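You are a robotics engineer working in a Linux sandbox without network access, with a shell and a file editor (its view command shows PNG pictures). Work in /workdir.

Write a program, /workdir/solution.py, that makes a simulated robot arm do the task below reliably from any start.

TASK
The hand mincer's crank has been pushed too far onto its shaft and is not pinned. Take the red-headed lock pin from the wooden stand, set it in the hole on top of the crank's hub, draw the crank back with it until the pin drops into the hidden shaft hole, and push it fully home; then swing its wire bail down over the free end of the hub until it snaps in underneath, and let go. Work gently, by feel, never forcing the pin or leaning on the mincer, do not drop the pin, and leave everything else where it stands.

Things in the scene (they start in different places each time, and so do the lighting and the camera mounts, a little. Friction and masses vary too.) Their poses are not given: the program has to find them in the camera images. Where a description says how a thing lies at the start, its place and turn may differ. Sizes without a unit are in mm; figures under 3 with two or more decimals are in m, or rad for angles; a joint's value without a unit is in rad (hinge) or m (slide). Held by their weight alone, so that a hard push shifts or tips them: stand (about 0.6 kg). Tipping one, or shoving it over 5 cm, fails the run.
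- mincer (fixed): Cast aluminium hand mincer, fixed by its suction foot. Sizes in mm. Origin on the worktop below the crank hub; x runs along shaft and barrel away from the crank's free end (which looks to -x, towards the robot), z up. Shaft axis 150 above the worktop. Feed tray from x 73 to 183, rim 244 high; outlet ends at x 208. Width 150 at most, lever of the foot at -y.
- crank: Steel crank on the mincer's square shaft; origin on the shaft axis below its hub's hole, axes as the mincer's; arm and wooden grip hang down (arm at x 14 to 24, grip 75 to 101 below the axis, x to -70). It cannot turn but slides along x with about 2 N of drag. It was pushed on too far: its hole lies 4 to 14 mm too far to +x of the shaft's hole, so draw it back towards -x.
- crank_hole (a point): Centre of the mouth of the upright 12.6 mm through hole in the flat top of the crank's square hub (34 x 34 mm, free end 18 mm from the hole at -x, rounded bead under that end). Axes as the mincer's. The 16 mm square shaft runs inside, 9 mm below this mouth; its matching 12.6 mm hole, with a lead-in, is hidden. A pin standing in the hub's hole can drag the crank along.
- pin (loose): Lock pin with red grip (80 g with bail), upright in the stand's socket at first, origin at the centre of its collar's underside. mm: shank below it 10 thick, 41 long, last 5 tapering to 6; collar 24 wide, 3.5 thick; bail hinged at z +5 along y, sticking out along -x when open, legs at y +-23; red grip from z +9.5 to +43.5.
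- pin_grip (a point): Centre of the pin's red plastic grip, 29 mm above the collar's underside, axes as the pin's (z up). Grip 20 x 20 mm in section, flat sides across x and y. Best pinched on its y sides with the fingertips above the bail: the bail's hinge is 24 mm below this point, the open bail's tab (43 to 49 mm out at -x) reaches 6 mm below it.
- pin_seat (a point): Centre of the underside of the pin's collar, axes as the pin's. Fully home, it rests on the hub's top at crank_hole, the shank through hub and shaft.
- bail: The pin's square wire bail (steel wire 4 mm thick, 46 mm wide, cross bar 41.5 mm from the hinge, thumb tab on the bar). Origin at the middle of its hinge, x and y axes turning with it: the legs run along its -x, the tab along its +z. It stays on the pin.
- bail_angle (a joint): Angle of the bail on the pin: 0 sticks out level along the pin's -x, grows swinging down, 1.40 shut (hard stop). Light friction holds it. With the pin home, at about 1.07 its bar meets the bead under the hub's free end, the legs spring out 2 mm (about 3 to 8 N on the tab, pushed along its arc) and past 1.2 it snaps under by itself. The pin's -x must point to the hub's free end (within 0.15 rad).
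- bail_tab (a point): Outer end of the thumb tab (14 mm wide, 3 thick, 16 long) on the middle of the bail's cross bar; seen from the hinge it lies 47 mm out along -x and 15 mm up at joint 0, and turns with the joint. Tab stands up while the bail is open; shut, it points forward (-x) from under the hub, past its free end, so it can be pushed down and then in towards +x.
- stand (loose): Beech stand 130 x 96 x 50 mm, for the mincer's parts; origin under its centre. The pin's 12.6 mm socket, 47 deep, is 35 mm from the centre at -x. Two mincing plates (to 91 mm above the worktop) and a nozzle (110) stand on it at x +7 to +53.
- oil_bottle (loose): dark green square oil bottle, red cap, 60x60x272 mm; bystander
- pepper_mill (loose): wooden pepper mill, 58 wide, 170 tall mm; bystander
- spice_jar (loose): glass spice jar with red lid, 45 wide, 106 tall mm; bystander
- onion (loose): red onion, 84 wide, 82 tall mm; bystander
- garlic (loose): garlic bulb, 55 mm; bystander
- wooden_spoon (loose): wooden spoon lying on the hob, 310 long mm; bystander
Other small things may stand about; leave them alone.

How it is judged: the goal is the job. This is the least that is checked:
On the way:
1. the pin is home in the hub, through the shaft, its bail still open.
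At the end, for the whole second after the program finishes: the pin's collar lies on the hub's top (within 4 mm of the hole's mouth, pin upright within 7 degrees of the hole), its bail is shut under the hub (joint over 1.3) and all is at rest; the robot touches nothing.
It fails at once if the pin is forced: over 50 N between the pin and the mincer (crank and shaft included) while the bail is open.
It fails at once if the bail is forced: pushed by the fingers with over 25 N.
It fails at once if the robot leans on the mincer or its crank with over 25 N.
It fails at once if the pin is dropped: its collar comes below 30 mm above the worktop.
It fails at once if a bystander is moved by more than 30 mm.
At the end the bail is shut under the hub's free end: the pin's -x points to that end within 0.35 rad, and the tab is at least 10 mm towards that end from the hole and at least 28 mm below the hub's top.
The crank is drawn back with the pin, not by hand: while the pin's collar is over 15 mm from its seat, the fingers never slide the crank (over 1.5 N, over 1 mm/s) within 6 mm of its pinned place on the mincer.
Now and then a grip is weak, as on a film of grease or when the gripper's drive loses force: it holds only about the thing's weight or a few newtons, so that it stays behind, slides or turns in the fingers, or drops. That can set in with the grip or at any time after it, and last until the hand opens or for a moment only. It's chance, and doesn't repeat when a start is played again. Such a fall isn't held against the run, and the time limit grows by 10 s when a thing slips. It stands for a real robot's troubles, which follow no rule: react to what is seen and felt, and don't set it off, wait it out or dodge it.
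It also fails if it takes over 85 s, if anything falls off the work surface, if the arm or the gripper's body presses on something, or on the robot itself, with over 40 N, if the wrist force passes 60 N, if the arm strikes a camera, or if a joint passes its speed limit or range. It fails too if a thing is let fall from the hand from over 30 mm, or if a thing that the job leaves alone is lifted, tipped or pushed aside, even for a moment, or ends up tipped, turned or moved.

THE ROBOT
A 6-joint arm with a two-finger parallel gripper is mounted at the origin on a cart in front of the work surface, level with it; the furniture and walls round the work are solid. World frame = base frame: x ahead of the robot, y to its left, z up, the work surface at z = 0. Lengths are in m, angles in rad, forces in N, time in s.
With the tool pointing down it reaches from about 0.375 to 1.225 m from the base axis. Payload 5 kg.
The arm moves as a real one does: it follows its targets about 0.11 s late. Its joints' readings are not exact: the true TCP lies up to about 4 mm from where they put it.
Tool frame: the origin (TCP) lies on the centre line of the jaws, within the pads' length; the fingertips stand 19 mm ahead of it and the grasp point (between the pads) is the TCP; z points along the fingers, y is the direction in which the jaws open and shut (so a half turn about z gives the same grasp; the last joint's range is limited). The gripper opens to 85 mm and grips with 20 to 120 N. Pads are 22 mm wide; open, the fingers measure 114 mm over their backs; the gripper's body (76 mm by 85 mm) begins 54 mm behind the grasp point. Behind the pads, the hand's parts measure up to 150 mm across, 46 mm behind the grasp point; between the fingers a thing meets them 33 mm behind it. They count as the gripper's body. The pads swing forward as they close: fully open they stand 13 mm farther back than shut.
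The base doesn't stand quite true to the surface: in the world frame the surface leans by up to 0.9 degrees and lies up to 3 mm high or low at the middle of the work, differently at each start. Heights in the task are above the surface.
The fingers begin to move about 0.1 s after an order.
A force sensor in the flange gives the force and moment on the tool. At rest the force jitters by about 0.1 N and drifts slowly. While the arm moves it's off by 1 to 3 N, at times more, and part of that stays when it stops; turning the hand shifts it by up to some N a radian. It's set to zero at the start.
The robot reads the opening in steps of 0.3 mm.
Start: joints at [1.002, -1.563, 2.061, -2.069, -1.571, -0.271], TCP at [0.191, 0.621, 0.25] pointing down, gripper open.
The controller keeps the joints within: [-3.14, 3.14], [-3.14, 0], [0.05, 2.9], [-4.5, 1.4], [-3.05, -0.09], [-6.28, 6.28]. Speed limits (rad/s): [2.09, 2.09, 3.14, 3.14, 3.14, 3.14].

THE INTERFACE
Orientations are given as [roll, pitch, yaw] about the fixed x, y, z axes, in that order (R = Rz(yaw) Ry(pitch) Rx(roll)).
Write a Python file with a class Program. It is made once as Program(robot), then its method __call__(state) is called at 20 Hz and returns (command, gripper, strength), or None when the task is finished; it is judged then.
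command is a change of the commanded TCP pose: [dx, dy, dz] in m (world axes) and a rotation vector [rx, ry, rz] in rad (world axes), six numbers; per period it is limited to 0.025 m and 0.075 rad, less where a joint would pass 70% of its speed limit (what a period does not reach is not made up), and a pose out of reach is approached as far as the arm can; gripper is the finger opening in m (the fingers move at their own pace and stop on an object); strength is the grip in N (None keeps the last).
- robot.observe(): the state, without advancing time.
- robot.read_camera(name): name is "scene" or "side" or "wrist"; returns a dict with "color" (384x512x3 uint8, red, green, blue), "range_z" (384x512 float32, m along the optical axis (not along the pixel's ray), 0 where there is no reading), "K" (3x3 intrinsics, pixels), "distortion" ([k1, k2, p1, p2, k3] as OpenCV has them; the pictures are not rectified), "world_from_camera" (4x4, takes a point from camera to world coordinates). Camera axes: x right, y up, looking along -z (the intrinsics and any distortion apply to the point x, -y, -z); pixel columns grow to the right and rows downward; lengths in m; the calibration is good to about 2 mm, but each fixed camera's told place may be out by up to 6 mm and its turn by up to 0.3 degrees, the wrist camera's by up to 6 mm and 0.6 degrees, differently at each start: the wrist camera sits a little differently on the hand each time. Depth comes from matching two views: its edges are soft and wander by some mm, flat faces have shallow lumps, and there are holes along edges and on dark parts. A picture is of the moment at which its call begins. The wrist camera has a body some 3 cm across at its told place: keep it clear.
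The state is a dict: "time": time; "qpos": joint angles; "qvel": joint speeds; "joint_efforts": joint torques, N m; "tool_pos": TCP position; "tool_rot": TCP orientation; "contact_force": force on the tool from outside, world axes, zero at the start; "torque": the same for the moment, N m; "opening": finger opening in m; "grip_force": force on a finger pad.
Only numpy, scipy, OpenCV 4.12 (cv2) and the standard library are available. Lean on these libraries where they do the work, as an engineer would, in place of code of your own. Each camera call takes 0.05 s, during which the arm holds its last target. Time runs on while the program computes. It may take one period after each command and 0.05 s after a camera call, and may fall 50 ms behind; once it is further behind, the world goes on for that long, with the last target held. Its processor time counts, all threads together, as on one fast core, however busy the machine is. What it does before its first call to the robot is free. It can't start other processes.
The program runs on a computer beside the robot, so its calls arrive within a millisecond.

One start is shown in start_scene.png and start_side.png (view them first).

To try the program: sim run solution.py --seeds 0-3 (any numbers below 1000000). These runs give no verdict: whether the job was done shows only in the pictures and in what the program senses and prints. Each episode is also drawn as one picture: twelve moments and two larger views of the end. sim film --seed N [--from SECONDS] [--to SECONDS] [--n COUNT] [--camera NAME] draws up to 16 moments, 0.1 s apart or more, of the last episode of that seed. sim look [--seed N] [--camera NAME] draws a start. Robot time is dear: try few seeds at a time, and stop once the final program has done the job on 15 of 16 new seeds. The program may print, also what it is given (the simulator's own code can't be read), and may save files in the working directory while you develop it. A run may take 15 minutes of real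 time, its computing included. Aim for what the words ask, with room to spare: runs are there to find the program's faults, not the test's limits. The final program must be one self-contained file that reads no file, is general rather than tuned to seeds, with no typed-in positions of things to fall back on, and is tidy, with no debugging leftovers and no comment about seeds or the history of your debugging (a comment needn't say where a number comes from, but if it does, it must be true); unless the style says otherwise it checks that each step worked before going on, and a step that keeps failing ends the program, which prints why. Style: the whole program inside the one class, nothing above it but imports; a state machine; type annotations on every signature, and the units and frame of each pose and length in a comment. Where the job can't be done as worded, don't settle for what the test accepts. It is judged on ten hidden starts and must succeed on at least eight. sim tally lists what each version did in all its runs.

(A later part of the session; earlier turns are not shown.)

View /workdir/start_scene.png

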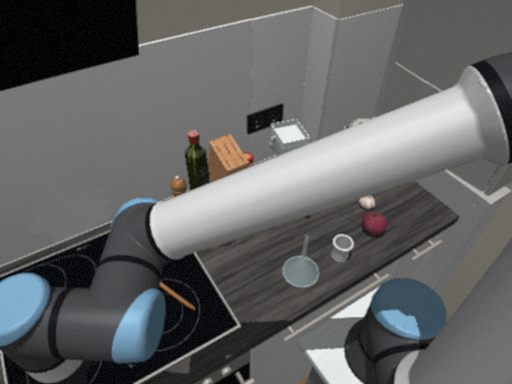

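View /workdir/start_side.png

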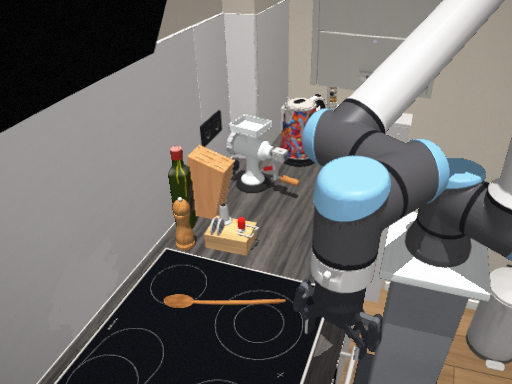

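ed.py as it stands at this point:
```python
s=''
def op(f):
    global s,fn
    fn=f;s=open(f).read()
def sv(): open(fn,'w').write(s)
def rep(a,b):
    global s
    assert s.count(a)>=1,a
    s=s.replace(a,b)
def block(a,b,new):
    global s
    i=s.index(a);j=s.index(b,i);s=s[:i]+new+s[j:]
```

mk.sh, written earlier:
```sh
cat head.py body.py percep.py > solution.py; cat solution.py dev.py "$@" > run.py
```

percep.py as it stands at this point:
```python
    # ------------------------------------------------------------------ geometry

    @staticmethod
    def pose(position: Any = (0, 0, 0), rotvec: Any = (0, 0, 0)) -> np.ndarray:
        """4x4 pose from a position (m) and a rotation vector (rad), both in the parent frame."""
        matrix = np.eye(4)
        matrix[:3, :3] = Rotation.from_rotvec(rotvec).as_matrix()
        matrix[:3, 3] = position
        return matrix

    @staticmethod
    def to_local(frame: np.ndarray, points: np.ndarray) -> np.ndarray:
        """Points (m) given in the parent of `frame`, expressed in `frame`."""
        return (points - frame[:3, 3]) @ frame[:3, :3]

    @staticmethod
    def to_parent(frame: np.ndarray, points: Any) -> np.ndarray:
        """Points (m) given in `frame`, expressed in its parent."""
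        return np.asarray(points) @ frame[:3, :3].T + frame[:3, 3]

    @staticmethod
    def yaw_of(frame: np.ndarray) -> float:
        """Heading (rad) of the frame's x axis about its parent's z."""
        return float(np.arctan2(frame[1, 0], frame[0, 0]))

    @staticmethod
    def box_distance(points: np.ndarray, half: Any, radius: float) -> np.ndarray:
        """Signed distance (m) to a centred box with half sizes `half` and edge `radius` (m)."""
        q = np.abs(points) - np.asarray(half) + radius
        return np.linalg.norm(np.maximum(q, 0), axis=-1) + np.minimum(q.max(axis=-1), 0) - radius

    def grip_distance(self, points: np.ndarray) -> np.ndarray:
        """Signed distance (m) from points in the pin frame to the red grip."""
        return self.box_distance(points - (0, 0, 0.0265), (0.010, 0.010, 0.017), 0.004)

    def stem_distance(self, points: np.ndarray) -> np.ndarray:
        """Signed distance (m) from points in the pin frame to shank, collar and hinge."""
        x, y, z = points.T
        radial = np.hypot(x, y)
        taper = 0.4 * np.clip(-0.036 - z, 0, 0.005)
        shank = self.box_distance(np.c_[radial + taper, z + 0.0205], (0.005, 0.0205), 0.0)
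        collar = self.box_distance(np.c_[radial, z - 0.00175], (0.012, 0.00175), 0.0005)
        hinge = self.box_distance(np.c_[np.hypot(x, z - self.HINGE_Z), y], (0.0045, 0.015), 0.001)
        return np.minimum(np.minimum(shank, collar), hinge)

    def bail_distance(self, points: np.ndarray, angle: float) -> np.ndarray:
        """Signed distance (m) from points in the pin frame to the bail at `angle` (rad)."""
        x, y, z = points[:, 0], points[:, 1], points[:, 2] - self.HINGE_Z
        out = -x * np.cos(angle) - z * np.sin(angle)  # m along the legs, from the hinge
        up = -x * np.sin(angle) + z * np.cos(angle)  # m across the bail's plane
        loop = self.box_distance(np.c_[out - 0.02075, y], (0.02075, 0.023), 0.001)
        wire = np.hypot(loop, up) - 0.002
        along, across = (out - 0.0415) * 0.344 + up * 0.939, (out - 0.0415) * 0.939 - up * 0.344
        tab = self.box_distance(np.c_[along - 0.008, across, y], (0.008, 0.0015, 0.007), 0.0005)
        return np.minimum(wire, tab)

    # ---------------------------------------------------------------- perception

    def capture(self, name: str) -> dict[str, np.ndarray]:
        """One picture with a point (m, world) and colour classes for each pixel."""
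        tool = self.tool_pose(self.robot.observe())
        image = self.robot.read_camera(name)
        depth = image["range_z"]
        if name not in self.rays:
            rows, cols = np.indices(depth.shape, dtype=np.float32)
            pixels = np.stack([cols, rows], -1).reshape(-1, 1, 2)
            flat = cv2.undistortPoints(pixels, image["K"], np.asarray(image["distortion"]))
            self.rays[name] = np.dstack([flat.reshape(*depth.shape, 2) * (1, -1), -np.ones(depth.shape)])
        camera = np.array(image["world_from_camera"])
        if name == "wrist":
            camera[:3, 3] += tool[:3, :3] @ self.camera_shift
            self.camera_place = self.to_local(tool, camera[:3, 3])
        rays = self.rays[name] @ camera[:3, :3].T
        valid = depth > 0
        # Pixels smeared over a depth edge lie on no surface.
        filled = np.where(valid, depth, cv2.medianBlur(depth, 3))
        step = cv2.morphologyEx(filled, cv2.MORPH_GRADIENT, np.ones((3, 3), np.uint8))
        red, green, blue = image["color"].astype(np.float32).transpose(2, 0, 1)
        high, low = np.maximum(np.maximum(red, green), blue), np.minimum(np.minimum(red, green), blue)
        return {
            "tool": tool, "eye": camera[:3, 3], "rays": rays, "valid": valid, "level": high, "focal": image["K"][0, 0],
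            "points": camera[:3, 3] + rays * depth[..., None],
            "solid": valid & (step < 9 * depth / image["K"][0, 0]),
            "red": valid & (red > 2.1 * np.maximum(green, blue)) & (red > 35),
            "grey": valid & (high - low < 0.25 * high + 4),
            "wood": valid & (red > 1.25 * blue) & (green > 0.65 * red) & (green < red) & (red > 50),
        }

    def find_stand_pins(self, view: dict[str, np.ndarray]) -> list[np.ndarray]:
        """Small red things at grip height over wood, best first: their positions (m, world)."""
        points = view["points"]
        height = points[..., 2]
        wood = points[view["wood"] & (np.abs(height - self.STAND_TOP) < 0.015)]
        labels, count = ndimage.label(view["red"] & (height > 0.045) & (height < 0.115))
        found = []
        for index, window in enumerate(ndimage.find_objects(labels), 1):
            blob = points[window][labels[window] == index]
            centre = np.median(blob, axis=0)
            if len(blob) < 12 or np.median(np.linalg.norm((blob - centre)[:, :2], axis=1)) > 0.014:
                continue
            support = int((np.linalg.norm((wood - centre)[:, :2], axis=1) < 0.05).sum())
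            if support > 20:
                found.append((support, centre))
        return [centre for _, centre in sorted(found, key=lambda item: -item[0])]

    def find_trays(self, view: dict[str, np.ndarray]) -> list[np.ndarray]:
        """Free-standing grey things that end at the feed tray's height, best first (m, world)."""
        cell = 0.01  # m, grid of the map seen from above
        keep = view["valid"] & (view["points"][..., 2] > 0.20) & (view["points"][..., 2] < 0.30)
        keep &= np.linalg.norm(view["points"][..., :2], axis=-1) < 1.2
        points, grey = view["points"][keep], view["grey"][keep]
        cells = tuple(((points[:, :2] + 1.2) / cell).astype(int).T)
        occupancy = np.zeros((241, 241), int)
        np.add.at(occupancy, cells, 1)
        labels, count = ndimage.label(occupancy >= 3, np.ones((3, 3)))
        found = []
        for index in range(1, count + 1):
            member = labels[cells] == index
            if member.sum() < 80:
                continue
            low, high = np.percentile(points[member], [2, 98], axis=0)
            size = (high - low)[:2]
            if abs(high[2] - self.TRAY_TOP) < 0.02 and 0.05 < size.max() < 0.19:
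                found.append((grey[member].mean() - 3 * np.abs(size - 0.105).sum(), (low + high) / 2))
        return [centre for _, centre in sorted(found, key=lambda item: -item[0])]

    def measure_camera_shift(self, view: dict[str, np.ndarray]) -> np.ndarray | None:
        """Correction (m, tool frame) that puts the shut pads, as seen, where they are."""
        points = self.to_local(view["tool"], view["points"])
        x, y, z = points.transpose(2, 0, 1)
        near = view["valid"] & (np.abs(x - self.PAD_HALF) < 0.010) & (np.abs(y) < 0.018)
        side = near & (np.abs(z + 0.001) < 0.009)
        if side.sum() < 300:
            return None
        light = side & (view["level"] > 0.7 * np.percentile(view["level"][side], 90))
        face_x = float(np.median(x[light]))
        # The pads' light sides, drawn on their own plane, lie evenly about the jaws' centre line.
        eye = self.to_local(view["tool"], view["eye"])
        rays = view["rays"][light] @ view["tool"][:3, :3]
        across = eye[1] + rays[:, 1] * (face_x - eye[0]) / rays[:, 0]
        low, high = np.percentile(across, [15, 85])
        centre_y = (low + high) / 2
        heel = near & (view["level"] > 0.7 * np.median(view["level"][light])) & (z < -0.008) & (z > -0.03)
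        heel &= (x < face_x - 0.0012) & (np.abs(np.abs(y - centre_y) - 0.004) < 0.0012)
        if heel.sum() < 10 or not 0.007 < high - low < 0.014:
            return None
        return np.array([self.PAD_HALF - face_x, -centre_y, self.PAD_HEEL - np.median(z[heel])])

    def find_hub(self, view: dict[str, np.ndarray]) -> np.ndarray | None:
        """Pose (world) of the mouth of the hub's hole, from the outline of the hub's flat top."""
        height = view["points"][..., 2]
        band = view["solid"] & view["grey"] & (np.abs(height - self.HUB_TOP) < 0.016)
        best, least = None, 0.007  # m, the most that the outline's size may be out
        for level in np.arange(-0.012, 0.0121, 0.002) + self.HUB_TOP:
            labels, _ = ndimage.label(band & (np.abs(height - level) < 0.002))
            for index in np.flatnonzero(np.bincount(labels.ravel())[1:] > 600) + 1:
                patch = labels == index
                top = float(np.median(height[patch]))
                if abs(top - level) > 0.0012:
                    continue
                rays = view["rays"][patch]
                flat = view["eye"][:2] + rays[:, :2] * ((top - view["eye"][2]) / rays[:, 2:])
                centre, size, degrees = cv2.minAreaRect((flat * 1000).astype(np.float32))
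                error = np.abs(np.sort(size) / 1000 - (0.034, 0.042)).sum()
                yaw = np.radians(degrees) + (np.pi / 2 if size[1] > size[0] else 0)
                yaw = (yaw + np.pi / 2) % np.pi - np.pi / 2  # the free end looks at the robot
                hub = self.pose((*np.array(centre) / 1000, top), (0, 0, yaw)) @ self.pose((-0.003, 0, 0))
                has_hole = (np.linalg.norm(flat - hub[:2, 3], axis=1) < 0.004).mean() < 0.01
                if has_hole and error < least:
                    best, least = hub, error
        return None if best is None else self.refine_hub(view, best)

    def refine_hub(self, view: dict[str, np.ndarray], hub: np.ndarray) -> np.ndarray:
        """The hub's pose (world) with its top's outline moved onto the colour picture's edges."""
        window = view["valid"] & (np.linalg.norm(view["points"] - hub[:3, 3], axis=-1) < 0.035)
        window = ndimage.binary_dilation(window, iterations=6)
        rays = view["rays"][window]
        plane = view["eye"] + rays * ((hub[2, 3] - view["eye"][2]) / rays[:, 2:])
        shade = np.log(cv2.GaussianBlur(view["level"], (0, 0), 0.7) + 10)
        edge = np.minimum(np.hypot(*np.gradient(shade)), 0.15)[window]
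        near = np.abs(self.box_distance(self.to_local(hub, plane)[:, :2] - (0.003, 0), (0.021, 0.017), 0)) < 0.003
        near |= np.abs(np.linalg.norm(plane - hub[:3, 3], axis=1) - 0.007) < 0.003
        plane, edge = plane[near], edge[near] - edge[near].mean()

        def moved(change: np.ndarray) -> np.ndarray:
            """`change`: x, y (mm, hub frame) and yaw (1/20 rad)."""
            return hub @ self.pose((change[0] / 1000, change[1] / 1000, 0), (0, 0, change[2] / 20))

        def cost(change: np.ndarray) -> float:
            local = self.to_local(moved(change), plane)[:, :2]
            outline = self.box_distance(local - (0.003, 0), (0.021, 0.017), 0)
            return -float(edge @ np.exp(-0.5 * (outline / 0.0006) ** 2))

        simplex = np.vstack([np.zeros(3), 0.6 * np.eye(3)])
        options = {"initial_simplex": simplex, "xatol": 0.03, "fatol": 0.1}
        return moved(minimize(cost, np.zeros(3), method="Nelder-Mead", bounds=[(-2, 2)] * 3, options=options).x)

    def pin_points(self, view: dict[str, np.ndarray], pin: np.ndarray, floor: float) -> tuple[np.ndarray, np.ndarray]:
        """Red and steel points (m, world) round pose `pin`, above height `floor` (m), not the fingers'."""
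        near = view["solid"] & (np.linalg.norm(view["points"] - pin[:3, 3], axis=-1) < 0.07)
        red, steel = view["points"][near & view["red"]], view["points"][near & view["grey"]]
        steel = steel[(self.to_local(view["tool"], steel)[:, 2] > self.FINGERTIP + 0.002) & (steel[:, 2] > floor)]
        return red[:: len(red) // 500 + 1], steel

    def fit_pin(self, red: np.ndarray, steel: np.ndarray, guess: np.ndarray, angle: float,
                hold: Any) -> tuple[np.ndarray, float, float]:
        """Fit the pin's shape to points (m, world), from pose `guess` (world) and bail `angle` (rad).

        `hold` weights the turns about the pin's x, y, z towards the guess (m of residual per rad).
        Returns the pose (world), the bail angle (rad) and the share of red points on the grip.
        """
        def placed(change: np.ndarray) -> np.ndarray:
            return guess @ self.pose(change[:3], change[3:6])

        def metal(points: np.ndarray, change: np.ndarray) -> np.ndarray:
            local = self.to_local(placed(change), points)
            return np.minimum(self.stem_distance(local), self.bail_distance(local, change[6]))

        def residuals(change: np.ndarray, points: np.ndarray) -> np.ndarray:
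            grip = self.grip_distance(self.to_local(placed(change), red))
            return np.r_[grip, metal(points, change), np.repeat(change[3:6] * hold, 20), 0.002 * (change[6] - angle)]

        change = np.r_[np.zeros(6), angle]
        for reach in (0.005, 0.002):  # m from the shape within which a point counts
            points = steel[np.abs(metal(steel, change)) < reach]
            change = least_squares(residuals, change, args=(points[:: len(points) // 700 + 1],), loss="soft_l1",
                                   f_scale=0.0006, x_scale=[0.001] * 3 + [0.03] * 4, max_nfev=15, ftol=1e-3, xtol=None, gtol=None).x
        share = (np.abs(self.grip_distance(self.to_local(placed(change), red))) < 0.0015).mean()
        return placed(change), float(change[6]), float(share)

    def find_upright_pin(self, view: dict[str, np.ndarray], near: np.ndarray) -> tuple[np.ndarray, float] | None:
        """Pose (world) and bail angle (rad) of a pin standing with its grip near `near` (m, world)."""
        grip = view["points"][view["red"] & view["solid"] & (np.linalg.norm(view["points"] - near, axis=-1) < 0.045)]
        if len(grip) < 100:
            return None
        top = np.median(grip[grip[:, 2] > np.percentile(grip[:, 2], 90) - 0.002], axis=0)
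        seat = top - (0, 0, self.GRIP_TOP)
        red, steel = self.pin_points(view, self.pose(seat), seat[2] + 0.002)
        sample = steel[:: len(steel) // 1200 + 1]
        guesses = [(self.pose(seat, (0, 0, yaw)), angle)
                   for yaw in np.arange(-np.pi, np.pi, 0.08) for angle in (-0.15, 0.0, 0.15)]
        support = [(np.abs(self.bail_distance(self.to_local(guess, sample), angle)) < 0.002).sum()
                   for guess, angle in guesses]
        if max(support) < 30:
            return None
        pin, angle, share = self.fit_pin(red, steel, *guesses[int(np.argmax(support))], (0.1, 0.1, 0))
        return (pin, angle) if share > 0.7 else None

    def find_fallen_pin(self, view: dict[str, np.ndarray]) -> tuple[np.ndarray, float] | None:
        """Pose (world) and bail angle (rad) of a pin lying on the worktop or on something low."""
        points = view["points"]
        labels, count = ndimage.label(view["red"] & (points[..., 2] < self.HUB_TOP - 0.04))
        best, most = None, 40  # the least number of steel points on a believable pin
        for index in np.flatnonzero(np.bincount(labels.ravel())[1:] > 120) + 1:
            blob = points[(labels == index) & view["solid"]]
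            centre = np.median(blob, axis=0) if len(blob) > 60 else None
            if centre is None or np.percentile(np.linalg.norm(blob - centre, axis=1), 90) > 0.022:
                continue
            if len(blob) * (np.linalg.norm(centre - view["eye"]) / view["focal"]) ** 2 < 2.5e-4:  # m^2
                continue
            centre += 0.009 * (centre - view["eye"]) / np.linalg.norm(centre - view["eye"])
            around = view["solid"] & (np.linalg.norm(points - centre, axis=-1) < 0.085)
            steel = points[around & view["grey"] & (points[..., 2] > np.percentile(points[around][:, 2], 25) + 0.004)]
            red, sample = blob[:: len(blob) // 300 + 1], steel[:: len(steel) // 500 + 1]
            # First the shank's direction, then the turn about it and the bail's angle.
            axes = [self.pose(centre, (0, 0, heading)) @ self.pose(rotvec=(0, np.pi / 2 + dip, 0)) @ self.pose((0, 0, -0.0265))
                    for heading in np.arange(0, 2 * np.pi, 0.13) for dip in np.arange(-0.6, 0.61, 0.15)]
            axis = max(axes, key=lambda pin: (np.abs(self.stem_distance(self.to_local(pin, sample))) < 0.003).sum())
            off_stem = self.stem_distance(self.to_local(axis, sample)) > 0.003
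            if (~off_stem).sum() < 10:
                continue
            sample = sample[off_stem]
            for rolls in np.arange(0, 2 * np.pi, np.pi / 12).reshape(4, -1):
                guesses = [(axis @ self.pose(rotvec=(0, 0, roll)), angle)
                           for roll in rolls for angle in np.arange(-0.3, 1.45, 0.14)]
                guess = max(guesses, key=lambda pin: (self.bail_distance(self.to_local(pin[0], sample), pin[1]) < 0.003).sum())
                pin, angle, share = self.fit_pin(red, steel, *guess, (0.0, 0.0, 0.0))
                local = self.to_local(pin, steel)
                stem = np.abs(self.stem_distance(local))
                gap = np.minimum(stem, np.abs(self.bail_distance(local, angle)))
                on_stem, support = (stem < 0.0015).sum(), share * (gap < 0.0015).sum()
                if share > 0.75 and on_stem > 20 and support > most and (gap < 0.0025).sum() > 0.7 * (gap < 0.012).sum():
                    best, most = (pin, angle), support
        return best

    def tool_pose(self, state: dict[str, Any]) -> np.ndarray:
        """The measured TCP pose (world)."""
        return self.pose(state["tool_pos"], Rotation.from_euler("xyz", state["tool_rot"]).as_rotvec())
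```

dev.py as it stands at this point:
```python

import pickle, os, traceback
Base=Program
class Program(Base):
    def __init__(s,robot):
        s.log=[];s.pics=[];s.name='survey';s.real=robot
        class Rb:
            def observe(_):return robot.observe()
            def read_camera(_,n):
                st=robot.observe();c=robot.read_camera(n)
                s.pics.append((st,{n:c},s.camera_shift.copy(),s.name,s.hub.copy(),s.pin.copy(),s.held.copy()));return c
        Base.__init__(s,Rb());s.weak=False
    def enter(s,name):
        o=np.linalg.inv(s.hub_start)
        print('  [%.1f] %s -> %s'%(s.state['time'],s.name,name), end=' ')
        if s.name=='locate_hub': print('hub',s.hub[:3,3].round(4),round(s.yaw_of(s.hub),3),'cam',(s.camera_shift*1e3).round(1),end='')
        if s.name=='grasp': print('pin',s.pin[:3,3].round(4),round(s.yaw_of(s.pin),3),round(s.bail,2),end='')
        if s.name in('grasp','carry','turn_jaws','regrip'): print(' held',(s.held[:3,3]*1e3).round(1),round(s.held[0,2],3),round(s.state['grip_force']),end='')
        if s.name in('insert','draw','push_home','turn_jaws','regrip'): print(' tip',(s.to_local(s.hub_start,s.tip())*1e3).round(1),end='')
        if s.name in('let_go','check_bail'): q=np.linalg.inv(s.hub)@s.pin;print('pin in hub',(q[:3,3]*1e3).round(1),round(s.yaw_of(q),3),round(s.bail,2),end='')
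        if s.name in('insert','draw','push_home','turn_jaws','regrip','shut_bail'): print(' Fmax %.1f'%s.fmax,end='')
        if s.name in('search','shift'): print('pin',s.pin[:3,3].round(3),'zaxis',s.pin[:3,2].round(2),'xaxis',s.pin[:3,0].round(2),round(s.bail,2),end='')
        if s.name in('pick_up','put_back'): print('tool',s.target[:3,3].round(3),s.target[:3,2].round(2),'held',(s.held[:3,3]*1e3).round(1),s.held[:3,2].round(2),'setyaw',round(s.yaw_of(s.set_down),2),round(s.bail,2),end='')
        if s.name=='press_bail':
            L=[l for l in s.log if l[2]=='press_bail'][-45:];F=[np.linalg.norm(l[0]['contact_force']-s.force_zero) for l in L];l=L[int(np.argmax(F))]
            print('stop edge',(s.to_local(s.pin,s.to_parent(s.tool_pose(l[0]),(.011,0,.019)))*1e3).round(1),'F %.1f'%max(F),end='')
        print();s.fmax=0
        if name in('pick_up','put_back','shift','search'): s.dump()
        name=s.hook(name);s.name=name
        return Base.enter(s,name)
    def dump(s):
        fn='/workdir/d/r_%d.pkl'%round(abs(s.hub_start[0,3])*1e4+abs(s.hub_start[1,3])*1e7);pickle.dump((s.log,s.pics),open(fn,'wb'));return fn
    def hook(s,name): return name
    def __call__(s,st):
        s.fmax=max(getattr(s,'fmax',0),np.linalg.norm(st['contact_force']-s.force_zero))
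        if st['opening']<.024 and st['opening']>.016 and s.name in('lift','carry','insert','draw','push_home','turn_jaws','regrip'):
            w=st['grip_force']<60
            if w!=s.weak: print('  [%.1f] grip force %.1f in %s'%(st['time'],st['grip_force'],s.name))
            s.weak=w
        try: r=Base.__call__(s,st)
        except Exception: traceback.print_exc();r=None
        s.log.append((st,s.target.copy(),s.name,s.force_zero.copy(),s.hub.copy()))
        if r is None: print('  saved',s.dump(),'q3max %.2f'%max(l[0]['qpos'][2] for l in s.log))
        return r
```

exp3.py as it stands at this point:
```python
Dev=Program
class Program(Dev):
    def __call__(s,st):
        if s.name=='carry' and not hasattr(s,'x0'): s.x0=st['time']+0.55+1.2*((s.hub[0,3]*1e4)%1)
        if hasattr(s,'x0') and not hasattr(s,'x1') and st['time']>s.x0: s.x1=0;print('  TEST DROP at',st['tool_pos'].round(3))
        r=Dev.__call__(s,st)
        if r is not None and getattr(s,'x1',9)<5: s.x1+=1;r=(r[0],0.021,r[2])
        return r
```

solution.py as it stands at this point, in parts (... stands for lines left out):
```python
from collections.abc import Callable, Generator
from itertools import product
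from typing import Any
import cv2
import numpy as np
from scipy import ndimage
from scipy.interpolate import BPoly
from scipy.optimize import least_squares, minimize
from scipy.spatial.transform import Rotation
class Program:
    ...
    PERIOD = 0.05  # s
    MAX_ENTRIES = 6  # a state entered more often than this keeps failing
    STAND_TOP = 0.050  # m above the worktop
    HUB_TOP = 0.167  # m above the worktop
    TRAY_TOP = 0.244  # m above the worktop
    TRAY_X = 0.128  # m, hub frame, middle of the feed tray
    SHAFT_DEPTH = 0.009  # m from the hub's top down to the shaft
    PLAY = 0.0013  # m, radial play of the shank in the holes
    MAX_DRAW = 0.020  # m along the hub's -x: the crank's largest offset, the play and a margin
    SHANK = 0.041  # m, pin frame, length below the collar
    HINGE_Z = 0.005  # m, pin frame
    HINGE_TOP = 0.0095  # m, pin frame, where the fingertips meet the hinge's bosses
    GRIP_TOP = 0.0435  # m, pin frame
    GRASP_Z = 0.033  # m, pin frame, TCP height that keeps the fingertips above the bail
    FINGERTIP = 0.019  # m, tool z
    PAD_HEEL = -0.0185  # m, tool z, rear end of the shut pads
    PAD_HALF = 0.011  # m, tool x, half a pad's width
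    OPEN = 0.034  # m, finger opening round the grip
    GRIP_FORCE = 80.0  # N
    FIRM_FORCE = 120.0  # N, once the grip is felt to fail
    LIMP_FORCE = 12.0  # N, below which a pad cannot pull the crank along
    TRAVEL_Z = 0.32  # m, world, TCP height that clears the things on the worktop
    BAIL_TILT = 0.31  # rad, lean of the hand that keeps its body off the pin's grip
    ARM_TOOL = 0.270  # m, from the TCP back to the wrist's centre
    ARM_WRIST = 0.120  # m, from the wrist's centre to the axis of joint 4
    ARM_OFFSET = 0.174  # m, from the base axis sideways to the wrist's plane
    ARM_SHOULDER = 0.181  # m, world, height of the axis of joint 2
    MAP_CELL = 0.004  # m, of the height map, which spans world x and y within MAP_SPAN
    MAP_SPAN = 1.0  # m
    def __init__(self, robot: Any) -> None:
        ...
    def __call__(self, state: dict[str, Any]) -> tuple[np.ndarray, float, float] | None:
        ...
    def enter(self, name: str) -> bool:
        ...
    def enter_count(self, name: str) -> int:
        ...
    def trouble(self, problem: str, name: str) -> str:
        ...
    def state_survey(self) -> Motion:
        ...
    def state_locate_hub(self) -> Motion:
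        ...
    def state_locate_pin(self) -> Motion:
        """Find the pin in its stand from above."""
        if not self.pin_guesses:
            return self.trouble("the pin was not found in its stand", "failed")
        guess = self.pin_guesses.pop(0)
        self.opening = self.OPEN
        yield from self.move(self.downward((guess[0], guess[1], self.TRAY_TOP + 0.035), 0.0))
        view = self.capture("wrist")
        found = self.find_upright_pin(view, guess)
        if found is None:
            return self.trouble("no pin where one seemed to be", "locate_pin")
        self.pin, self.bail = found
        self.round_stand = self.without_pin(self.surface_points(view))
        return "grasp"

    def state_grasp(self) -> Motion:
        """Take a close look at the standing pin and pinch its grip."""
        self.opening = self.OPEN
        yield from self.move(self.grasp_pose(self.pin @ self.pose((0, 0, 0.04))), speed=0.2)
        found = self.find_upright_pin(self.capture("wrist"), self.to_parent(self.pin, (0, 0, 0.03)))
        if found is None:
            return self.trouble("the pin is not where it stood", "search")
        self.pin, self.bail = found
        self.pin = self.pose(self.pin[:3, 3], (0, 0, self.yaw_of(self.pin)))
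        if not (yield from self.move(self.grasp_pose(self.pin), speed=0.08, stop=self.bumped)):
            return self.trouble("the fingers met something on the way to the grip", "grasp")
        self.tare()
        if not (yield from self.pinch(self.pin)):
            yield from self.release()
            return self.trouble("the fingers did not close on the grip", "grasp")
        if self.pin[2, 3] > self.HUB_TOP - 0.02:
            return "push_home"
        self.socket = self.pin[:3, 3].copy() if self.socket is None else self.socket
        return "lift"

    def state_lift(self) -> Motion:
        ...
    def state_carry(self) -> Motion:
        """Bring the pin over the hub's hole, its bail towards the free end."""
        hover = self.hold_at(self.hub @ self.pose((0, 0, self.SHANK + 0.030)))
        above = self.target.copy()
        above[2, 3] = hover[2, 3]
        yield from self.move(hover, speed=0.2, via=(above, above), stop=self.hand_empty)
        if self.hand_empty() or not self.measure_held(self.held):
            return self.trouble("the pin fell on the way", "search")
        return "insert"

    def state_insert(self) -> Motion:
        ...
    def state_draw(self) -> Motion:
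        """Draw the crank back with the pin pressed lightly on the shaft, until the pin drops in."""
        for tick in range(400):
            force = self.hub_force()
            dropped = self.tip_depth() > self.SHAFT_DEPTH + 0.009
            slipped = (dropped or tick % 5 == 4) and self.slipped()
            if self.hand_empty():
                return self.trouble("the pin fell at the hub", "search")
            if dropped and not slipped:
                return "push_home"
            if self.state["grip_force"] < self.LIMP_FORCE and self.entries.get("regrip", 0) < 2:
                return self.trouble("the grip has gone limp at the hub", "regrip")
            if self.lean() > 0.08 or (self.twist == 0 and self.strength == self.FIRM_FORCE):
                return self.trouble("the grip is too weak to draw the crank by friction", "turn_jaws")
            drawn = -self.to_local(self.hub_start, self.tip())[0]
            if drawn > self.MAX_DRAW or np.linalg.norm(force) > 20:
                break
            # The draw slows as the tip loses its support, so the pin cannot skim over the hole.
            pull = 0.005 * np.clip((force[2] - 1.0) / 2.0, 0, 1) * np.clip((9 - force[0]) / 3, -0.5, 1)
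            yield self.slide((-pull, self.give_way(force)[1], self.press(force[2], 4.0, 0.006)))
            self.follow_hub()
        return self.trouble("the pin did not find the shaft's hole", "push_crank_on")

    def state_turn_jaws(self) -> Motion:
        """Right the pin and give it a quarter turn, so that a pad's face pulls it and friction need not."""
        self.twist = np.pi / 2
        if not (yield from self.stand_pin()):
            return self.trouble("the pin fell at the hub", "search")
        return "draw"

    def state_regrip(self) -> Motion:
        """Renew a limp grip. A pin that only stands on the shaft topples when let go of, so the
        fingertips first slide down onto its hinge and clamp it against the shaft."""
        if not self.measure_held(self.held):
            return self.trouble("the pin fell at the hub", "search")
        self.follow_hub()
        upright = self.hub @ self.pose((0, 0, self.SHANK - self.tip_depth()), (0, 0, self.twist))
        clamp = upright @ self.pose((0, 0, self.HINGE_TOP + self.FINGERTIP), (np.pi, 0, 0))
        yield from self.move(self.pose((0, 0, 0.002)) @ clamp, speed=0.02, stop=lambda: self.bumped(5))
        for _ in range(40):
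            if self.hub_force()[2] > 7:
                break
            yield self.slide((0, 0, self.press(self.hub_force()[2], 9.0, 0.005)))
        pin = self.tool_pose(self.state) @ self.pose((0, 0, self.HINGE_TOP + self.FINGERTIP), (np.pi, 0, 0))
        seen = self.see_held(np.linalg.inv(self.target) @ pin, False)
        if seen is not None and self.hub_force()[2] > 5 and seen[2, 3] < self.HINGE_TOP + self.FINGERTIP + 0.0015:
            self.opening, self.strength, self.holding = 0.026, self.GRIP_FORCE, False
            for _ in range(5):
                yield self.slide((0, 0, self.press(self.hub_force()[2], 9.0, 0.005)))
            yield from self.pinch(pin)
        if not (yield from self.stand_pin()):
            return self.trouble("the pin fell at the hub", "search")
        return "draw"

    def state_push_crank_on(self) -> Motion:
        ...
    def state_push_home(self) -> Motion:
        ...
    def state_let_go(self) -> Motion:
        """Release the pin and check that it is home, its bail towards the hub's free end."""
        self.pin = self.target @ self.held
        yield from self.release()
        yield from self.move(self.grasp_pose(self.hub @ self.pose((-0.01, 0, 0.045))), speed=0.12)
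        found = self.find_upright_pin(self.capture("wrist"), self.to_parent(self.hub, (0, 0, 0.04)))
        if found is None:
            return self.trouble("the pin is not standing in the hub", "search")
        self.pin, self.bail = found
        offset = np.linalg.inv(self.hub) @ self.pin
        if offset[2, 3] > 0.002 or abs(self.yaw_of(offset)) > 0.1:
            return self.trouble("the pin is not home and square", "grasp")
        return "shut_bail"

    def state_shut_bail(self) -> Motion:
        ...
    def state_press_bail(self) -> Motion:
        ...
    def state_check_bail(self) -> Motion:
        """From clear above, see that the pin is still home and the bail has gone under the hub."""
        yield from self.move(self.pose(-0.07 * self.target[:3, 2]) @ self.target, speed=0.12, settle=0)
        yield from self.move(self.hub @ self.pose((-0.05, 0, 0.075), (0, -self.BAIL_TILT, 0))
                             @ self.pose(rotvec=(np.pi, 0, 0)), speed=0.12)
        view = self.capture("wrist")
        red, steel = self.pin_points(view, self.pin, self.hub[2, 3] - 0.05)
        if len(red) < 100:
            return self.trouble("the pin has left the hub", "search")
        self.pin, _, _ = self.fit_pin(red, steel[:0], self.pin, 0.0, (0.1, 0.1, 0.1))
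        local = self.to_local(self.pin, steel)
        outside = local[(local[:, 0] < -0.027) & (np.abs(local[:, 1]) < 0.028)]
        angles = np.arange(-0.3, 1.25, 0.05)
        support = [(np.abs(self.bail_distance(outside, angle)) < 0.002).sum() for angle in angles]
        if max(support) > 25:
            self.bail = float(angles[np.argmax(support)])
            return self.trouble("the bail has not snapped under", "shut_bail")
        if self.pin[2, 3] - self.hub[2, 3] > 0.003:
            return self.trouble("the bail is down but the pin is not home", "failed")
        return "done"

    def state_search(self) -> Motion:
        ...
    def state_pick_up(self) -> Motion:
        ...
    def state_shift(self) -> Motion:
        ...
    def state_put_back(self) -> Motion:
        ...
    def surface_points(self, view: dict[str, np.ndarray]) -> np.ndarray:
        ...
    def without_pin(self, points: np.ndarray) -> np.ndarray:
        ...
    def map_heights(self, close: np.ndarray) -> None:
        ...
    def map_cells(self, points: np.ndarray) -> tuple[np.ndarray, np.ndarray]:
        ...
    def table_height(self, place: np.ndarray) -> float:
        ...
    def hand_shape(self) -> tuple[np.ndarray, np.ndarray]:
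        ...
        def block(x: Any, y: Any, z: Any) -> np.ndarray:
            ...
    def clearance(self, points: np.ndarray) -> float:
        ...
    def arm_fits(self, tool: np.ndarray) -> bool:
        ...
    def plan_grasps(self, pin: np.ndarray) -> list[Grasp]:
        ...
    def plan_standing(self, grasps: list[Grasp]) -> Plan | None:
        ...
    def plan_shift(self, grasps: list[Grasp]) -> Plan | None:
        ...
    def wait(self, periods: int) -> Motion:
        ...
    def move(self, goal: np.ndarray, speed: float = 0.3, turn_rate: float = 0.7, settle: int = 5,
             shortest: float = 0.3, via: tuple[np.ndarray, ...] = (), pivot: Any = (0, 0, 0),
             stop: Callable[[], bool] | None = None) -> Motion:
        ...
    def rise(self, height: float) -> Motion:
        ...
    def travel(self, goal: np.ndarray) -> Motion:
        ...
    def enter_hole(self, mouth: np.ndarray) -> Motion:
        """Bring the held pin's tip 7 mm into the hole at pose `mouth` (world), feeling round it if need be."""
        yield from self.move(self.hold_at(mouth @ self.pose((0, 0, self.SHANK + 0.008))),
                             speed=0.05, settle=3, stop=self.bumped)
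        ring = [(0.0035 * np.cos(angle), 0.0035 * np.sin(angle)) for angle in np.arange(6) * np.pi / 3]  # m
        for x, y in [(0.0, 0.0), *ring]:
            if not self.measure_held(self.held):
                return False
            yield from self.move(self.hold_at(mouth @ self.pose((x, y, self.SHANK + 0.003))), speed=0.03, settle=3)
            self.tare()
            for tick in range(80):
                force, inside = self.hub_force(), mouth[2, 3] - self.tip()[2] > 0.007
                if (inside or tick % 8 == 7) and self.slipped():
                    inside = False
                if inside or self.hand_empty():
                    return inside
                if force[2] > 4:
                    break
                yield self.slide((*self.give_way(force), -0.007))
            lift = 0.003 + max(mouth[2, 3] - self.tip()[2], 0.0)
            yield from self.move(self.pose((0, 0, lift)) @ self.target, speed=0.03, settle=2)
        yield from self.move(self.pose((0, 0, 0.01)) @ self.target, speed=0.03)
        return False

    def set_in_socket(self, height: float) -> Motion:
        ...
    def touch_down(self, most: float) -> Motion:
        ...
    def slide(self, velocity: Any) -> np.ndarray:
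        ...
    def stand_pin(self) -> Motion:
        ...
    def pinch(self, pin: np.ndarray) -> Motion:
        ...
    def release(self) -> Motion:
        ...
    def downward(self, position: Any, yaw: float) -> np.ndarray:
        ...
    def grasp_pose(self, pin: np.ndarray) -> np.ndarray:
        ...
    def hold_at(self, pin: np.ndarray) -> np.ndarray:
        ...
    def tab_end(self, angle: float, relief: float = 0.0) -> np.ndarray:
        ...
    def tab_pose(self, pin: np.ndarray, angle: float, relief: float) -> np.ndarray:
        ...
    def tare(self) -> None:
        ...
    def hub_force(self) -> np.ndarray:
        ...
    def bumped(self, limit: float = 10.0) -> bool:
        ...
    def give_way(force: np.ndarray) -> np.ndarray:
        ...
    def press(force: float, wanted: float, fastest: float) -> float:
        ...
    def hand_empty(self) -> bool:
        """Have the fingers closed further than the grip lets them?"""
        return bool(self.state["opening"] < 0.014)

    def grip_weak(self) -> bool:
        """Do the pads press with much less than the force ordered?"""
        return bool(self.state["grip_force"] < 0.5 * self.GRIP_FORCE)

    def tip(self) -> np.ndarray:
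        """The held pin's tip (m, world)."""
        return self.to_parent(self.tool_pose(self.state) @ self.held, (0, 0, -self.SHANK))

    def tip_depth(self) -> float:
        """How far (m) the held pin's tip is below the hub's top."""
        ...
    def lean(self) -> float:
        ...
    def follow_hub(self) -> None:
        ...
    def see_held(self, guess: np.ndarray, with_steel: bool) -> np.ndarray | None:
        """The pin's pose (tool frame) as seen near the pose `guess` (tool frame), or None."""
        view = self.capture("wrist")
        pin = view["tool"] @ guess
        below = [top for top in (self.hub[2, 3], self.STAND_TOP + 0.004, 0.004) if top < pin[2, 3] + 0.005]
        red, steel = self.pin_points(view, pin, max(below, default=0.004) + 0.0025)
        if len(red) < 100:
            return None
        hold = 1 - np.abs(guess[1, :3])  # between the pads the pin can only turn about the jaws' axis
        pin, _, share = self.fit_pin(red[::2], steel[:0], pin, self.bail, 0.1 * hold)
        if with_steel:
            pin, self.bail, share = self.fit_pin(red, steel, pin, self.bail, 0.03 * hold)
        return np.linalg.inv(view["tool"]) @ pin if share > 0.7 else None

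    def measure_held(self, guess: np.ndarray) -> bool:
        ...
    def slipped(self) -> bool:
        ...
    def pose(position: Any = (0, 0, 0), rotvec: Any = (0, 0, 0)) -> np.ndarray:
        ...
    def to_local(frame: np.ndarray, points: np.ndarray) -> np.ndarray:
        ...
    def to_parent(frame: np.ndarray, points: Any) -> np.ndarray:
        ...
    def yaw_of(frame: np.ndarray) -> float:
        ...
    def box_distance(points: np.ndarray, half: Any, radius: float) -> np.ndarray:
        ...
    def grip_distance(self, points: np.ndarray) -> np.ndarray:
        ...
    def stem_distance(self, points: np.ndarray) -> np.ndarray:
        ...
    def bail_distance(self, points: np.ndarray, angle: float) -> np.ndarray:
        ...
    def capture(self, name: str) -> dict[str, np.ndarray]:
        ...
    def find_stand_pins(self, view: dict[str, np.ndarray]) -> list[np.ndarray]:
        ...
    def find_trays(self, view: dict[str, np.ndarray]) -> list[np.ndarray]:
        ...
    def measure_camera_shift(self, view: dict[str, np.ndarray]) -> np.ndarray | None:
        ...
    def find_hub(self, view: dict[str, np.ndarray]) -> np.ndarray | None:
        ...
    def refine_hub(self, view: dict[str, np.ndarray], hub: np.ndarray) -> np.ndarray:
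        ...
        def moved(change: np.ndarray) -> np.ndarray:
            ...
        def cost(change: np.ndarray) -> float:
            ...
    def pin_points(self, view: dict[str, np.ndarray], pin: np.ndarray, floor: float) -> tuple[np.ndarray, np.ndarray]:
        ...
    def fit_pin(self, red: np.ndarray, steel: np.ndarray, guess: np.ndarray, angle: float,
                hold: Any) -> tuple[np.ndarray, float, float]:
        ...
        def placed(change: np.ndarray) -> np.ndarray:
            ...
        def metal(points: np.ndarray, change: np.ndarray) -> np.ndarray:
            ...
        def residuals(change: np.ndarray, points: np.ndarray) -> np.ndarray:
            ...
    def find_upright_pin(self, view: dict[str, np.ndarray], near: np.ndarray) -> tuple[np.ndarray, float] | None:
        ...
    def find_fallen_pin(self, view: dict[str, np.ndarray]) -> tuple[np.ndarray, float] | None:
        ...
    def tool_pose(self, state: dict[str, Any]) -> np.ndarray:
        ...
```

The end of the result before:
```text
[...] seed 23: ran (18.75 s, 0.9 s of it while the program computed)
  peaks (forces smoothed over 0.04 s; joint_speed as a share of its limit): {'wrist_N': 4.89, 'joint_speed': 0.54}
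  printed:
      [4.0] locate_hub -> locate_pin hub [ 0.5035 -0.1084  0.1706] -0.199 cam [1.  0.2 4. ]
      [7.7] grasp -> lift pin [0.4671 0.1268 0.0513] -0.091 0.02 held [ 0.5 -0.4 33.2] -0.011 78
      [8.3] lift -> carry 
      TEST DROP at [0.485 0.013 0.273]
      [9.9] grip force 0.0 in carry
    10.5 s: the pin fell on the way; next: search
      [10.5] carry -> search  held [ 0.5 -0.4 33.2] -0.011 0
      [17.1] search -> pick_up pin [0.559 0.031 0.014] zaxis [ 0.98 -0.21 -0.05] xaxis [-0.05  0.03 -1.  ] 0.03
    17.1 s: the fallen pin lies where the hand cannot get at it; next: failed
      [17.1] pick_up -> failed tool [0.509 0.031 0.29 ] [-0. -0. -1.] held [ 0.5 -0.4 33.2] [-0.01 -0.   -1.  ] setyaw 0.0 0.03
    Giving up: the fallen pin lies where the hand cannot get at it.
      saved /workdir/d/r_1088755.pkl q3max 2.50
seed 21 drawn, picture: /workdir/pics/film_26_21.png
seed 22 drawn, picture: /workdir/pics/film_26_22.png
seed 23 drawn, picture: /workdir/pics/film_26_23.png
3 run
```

```bash
cd /workdir; rm -f d/r_1573*; python3 - <<'E'
from ed import *
op('body.py')
rep('''        yield from self.move(hover, speed=0.2, via=(above, above), stop=self.hand_empty)
''','''        if not (yield from self.move(hover, speed=0.2, via=(above, above), stop=self.grip_limp)):
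            # Stopping keeps a pin that is sliding out from being thrown among the other things.
            yield from self.wait(4)
            if not self.hand_empty() and self.measure_held(self.held):
                above[:2, 3] = self.target[:2, 3]
                yield from self.move(hover, speed=0.15, via=(above, above), stop=self.hand_empty)
''')
rep('''if self.state["grip_force"] < self.LIMP_FORCE and self''','''if self.grip_limp() and self''')
rep('''    def tip(self)''','''    def grip_limp(self) -> bool:
        """Do the pads hardly press at all?"""
        return bool(self.state["grip_force"] < self.LIMP_FORCE)

    def tip(self)''')
block('''        if not self.measure_held(self.held):
            return self.trouble("the pin fell at the hub", "search")
        self.follow_hub()
        upright''','''        if not (yield from self.stand_pin()):''','''        clamp_z = self.HINGE_TOP + self.FINGERTIP  # m, pin frame, of the TCP
        lowest = self.hub[2, 3] + self.SHANK + clamp_z - self.SHAFT_DEPTH  # m, world, with the pin on the shaft
        for _ in range(50):
            force = self.hub_force()[2]
            if force > 7 or self.target[2, 3] < lowest - 0.012 or self.hand_empty():
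                break
            yield self.slide((0, 0, self.press(force, 10.0, 0.014 if self.target[2, 3] > lowest + 0.001 else 0.007)))
        if not self.measure_held(self.held):
            return self.trouble("the pin fell at the hub", "search")
        if self.hub_force()[2] > 5 and self.held[2, 3] < clamp_z + 0.0015:
            self.opening, self.strength, self.holding = 0.026, self.GRIP_FORCE, False
            for _ in range(5):
                yield self.slide((0, 0, self.press(self.hub_force()[2], 10.0, 0.005)))
            yield from self.pinch(self.target @ self.held)
''')
rep('''        view = self.capture("wrist")
        pin = view["tool"] @ guess
''','''        view = self.capture("wrist")
        # Between the pads one pair of the grip's sides is square to the jaws, and the pin can only turn about them.
        side = int(np.argmax(np.abs(guess[1, :2])))
        normal = guess[:3, side] * np.sign(guess[1, side])
        pin = view["tool"] @ self.pose(rotvec=np.cross(normal, (0, 1, 0))) @ guess
        hold = 1 - np.eye(3)[side]
''')
rep('''        hold = 1 - np.abs(guess[1, :3])  # between the pads the pin can only turn about the jaws' axis
''','')
rep("0.1 * hold)","hold)");rep("0.03 * hold)","hold)")
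rep("self.grasp_pose(self.pin @ self.pose((0, 0, 0.04)))","self.grasp_pose(self.pin @ self.pose((-0.02, 0, 0.04)))")
rep("self.pose((-0.01, 0, 0.045))","self.pose((-0.025, 0, 0.045))")
sv()
op('percep.py');rep("(green < red) &","(green <= red) &");sv()
op('exp2.py');rep("0.0201","0.02001");sv()
op('dev.py')
rep("s.pics.append((st,{n:c},s.camera_shift.copy(),s.name,s.hub.copy(),s.pin.copy(),s.held.copy()));return c","""
                if s.name not in('draw','insert','push_home','turn_jaws','put_back') and len(s.pics)<30: s.pics.append((st,{n:c},s.camera_shift.copy(),s.name,s.hub.copy(),s.pin.copy(),s.held.copy()))
                return c""".lstrip())
rep("s.name in('lift','carry',","s.holding and s.name in('pick_up','shift','put_back','lift','carry',")
sv()
op('exp3.py');rep("s.x1+=1;r=(r[0],0.021,r[2])","s.x1+=1;r=(r[0],0.023,r[2])");sv()
E
sh mk.sh exp2.py; cp run.py run2.py; sh mk.sh exp3.py;sim run run2.py --seeds 20,24 > o2.txt &  sim run run.py --seeds 25-27 > o3.txt; wait; cat o2.txt o3.txt | grep -v -e '-> locate_hub' -e 'locate_pin -> grasp'
```

```text
seed 20: ran (22.82 s, 1.67 s of it while the program computed)
  peaks (forces smoothed over 0.04 s; joint_speed as a share of its limit): {'wrist_N': 5.3, 'joint_speed': 0.57}
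  printed:
      [4.6] locate_hub -> locate_pin hub [ 0.4834 -0.1785  0.1691] 0.009 cam [-0.5  0.5  1.5]
      [8.7] grasp -> lift pin [0.4668 0.1401 0.0482] -0.466 -0.13 held [ 0.3  0.2 32.8] -0.02 78
      [9.3] lift -> carry 
      [11.9] carry -> insert  held [-0.3 -0.4 32.7] -0.004 78
      [15.4] insert -> draw  tip [-0.   0.  -9.2] Fmax 4.3
      [16.1] grip force 0.0 in draw
    16.1 s: the grip has gone limp at the hub; next: regrip
      [16.1] draw -> regrip  tip [-1.9 -0.  -9.6] Fmax 4.0
        16.1 20.1 0.1 [0.2 0.1 1.5] 64.0
        16.2 20.1 0.1 [0.7 0.6 0.9] 63.3
        16.3 20.1 0.0 [0.3 0.2 0.9] 62.0
        16.4 20.1 0.0 [ 0.3 -0.6  0.9] 61.0
        16.5 20.1 0.0 [ 0.3 -0.5  0.8] 60.3
        16.6 20.1 0.0 [ 0.2 -0.6  1.2] 59.5
        16.7 20.1 0.0 [ 0.1 -0.1  0.8] 58.9
        16.8 20.1 0.0 [0.5 0.1 1.2] 58.2
        16.9 20.1 0.0 [ 0.4 -0.4  0.9] 57.5
        17.0 20.1 0.0 [ 0.6 -0.1  0.9] 56.8
        17.1 20.1 0.0 [0.6 0.3 0.8] 56.1
        17.2 20.1 0.0 [ 0.2 -0.   1.1] 55.4
        17.3 20.1 0.0 [-0.   0.1  1.3] 54.7
        17.4 20.1 0.0 [ 0.1 -0.3  0.6] 54.0
        17.5 20.1 0.0 [ 0.1 -0.3  1. ] 53.3
        17.6 20.1 0.0 [ 0.5 -0.1  1.1] 52.6
        17.7 20.1 0.0 [0.2 0.2 0.8] 51.8
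        17.8 20.1 0.0 [0.1 0.3 1. ] 51.2
        17.9 20.1 0.0 [0.2 0.1 0.7] 50.5
        18.0 20.1 0.0 [0.3 0.3 1. ] 49.8
    18.1 s: the pin fell at the hub; next: search
      [18.1] regrip -> search  held [-0.2  0.1 32.7] -0.007 0 tip [ -2.2  -0.  -24.7] Fmax 1.5
      [21.1] search -> pick_up pin [ 0.354 -0.181  0.013] zaxis [ 1.    0.04 -0.05] xaxis [-0.05 -0.   -1.  ] 0.25
    21.1 s: the fallen pin lies where the hand cannot get at it; next: failed
      [21.1] pick_up -> failed tool [ 0.36  -0.181  0.29 ] [-0. -0. -1.] held [-0.2  0.1 32.7] [-0.01 -0.   -1.  ] setyaw 0.0 0.25
    Giving up: the fallen pin lies where the hand cannot get at it.
      saved /workdir/d/r_1789969.pkl q3max 2.50
seed 24: ran (40.42 s, 0.72 s of it while the program computed)
  peaks (forces smoothed over 0.04 s; joint_speed as a share of its limit): {'wrist_N': 12.63, 'joint_speed': 0.57}
  printed:
      [4.4] locate_hub -> locate_pin hub [ 0.4845 -0.1742  0.1631] 0.001 cam [-4.8  4.9 -2.1]
      [8.2] grasp -> lift pin [0.5267 0.1176 0.0498] -0.158 -0.01 held [ 1.   0.7 33.3] -0.035 78
      [8.8] lift -> carry 
      [11.2] carry -> insert  held [ 0.3  0.1 33.3] -0.011 78
      [14.8] insert -> draw  tip [ 0.1 -0.1 -9.4] Fmax 2.7
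      [15.4] grip force 1.0 in draw
    15.4 s: the grip has gone limp at the hub; next: regrip
      [15.4] draw -> regrip  tip [-1.6 -0.2 -9.8] Fmax 5.6
        15.41 20.1 1.1 [ 0.5 -0.4  2.5] 64.5
        15.51 20.1 1.0 [ 0.3 -0.2  2.9] 64.0
        15.61 20.1 1.1 [ 0.4 -0.3  3.1] 63.3
        15.71 20.1 1.1 [-0.1 -0.4  3.1] 62.5
        15.81 20.1 1.2 [ 0.  -0.5  3.3] 61.8
        15.91 20.1 3.5 [-0.3 -0.4  6.8] 61.4
        16.06 20.1 5.5 [-0.6  1.1 10.5] 61.2
        16.16 25.3 2.3 [ 0.3 -0.1  5.5] 61.1
        16.26 25.8 3.2 [-0.5  0.1  7.2] 61.0
        16.36 26.1 3.6 [ 0.2 -0.2  7.8] 60.9
        16.46 19.0 83.2 [ 0.7 -2.1 11.2] 61.3
        16.56 19.0 83.2 [ 0.8 -1.7 10.8] 61.4
        16.66 19.0 83.2 [ 0.6 -2.  10.7] 61.4
      [16.8] grip force 83.2 in regrip
        16.81 19.0 83.2 [ 1.3 -2.1  8.5] 61.4
        16.96 19.0 83.2 [ 0.6 -1.   7. ] 61.5
        17.06 19.0 83.2 [-0.1  0.5  3.5] 61.6
        17.16 19.0 83.2 [-0.9  1.5  3.2] 61.7
        17.31 19.0 83.2 [-0.8  0.8  2.6] 61.7
        17.41 19.0 83.2 [-0.7  0.6  2.2] 61.7
        17.51 19.0 83.2 [-0.4  0.7  1.5] 61.7
        17.61 19.0 83.2 [-0.2  0.3 -0.4] 61.9
        17.71 19.0 83.2 [ 0.1 -0.1 -0.3] 62.1
      [17.8] regrip -> draw  held [ 0.8  0.8 30.1] -0.027 83 tip [-0.6 -0.7 -9. ] Fmax 11.9
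      [23.4] draw -> push_home  tip [-10.5  -0.7 -18.1] Fmax 8.4
      [26.4] push_home -> let_go  tip [-10.9  -0.9 -41.2] Fmax 9.1
      [27.5] let_go -> shut_bail pin in hub [-0.9  0.  -0.2] -0.004 0.02
      [33.6] shut_bail -> press_bail  Fmax 3.5
      [37.7] press_bail -> check_bail stop edge [-17.7  -0.2 -44.2] F 4.4
      [39.0] check_bail -> done pin in hub [ 0.2 -1.2 -0.5] -0.004 0.02
    Done: the pin is home and its bail is shut.
      saved /workdir/d/r_1746728.pkl q3max 2.64
seed 20 drawn, picture: /workdir/pics/film_28_20.png
seed 24 drawn, picture: /workdir/pics/film_28_24.png
2 run
seed 25: stopped at 26.37 s: the force at the wrist passed 60 N (26.37 s, 1.26 s of it while the program computed)
  peaks (forces smoothed over 0.04 s; joint_speed as a share of its limit): {'wrist_N': 61.35, 'joint_speed': 0.59}
  printed:
      [4.2] locate_hub -> locate_pin hub [ 0.4761 -0.1716  0.1692] -0.066 cam [ 2.2  4.1 -0.4]
      [8.3] grasp -> lift pin [0.5355 0.1758 0.0497] 0.026 -0.03 held [ 0.  -0.2 33.3] 0.0 78
      [9.0] lift -> carry 
      TEST DROP at [0.517 0.065 0.268]
      [10.8] grip force 0.0 in carry
    11.0 s: the pin fell on the way; next: search
      [11.0] carry -> search  held [ 0.  -0.2 33.3] 0.0 0
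      [14.1] search -> pick_up pin [ 0.419 -0.133  0.027] zaxis [-0.33  0.88 -0.35] xaxis [-0.94 -0.33  0.06] 0.18
      [21.0] grip force 79.2 in pick_up
      [21.5] pick_up -> shift tool [ 0.409 -0.106  0.041] [-0.  0. -1.] held [-32.9  -1.    1.3] [ 0.95 -0.    0.3 ] setyaw -3.14 0.18
seed 26: ran (14.76 s, 1.06 s of it while the program computed)
  peaks (forces smoothed over 0.04 s; joint_speed as a share of its limit): {'wrist_N': 4.98, 'joint_speed': 0.57}
  printed:
      [4.0] locate_hub -> locate_pin hub [ 0.4683 -0.1305  0.1656] 0.099 cam [4.4 1.8 1.2]
      [8.0] grasp -> lift pin [0.481  0.1409 0.0467] -0.278 -0.01 held [ 0.5 -0.4 33.1] -0.006 78
      [8.6] lift -> carry 
      TEST DROP at [0.481 0.129 0.222]
      [9.7] grip force 0.0 in carry
    9.9 s: the pin fell on the way; next: search
      [9.9] carry -> search  held [ 0.5 -0.4 33.1] -0.006 0
      [13.2] search -> pick_up pin [ 0.388 -0.015  0.01 ] zaxis [-0.17  0.99 -0.03] xaxis [-0.04 -0.04 -1.  ] 0.13
    13.2 s: the fallen pin lies where the hand cannot get at it; next: failed
      [13.2] pick_up -> failed tool [ 0.36  -0.015  0.29 ] [ 0. -0. -1.] held [ 0.5 -0.4 33.1] [-0.01 -0.   -1.  ] setyaw 0.0 0.13
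    Giving up: the fallen pin lies where the hand cannot get at it.
      saved /workdir/d/r_1309763.pkl q3max 2.48
seed 27: ran (68.11 s, 1.46 s of it while the program computed)
  peaks (forces smoothed over 0.04 s; joint_speed as a share of its limit): {'wrist_N': 8.83, 'joint_speed': 0.56}
  printed:
      [4.3] locate_hub -> locate_pin hub [ 0.4884 -0.1262  0.1667] -0.087 cam [-0.6 -2.8 -2.8]
      [8.4] grasp -> lift pin [0.4406 0.1237 0.0513] 0.71 -0.0 held [ 0.2 -0.8 33.3] -0.035 78
      [9.0] lift -> carry 
      TEST DROP at [0.442 0.119 0.202]
      [9.9] grip force 0.0 in carry
    10.1 s: the pin fell on the way; next: search
      [10.1] carry -> search  held [ 0.2 -0.8 33.3] -0.035 0
      [13.2] search -> pick_up pin [0.317 0.045 0.012] zaxis [ 0.78  0.63 -0.04] xaxis [-0.02 -0.04 -1.  ] 0.16
      [18.8] grip force 78.5 in pick_up
      [19.2] pick_up -> put_back tool [0.344 0.064 0.041] [-0.39 -0.31 -0.87] held [-21.7   0.7  29.6] [ 0.88  0.   -0.47] setyaw -0.6 -0.03
      [33.8] put_back -> locate_pin tool [0.441 0.124 0.279] [-0. -0. -1.] held [-21.7   0.9  29.6] [ 0.88  0.   -0.47] setyaw -0.6 -0.1
      [37.0] grasp -> lift pin [0.4394 0.1223 0.0513] -0.603 -0.04 held [ 0.8  0.3 33.4] -0.027 78
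    39.9 s: the grip was weak when the pin was lifted; next: grasp
      [39.9] lift -> grasp 
      [41.9] grasp -> lift pin [0.4384 0.1212 0.0511] -0.58 -0.03 held [ 0.9 -0.9 33.3] -0.033 78
      [42.5] lift -> carry 
      [44.7] carry -> insert  held [-0.4 -0.6 33.1] 0.003 78
      [48.2] insert -> draw  tip [-0.   0.  -9.4] Fmax 3.8
      [52.1] draw -> push_home  tip [ -6.6   0.  -18.2] Fmax 5.1
      [54.3] push_home -> let_go  tip [ -6.9  -0.2 -41.4] Fmax 9.1
      [55.5] let_go -> shut_bail pin in hub [-0.3 -2.  -0.3] 0.075 -0.02
      [61.6] shut_bail -> press_bail  Fmax 2.5
      [65.5] press_bail -> check_bail stop edge [-19.1   0.  -44.2] F 5.6
      [66.8] check_bail -> done pin in hub [ 0.7 -0.6 -0.7] 0.075 -0.02
    Done: the pin is home and its bail is shut.
      saved /workdir/d/r_1266886.pkl q3max 2.78
seed 25 drawn, picture: /workdir/pics/film_31_25.png
seed 26 drawn, picture: /workdir/pics/film_31_26.png
seed 27 drawn, picture: /workdir/pics/film_31_27.png
3 run
```

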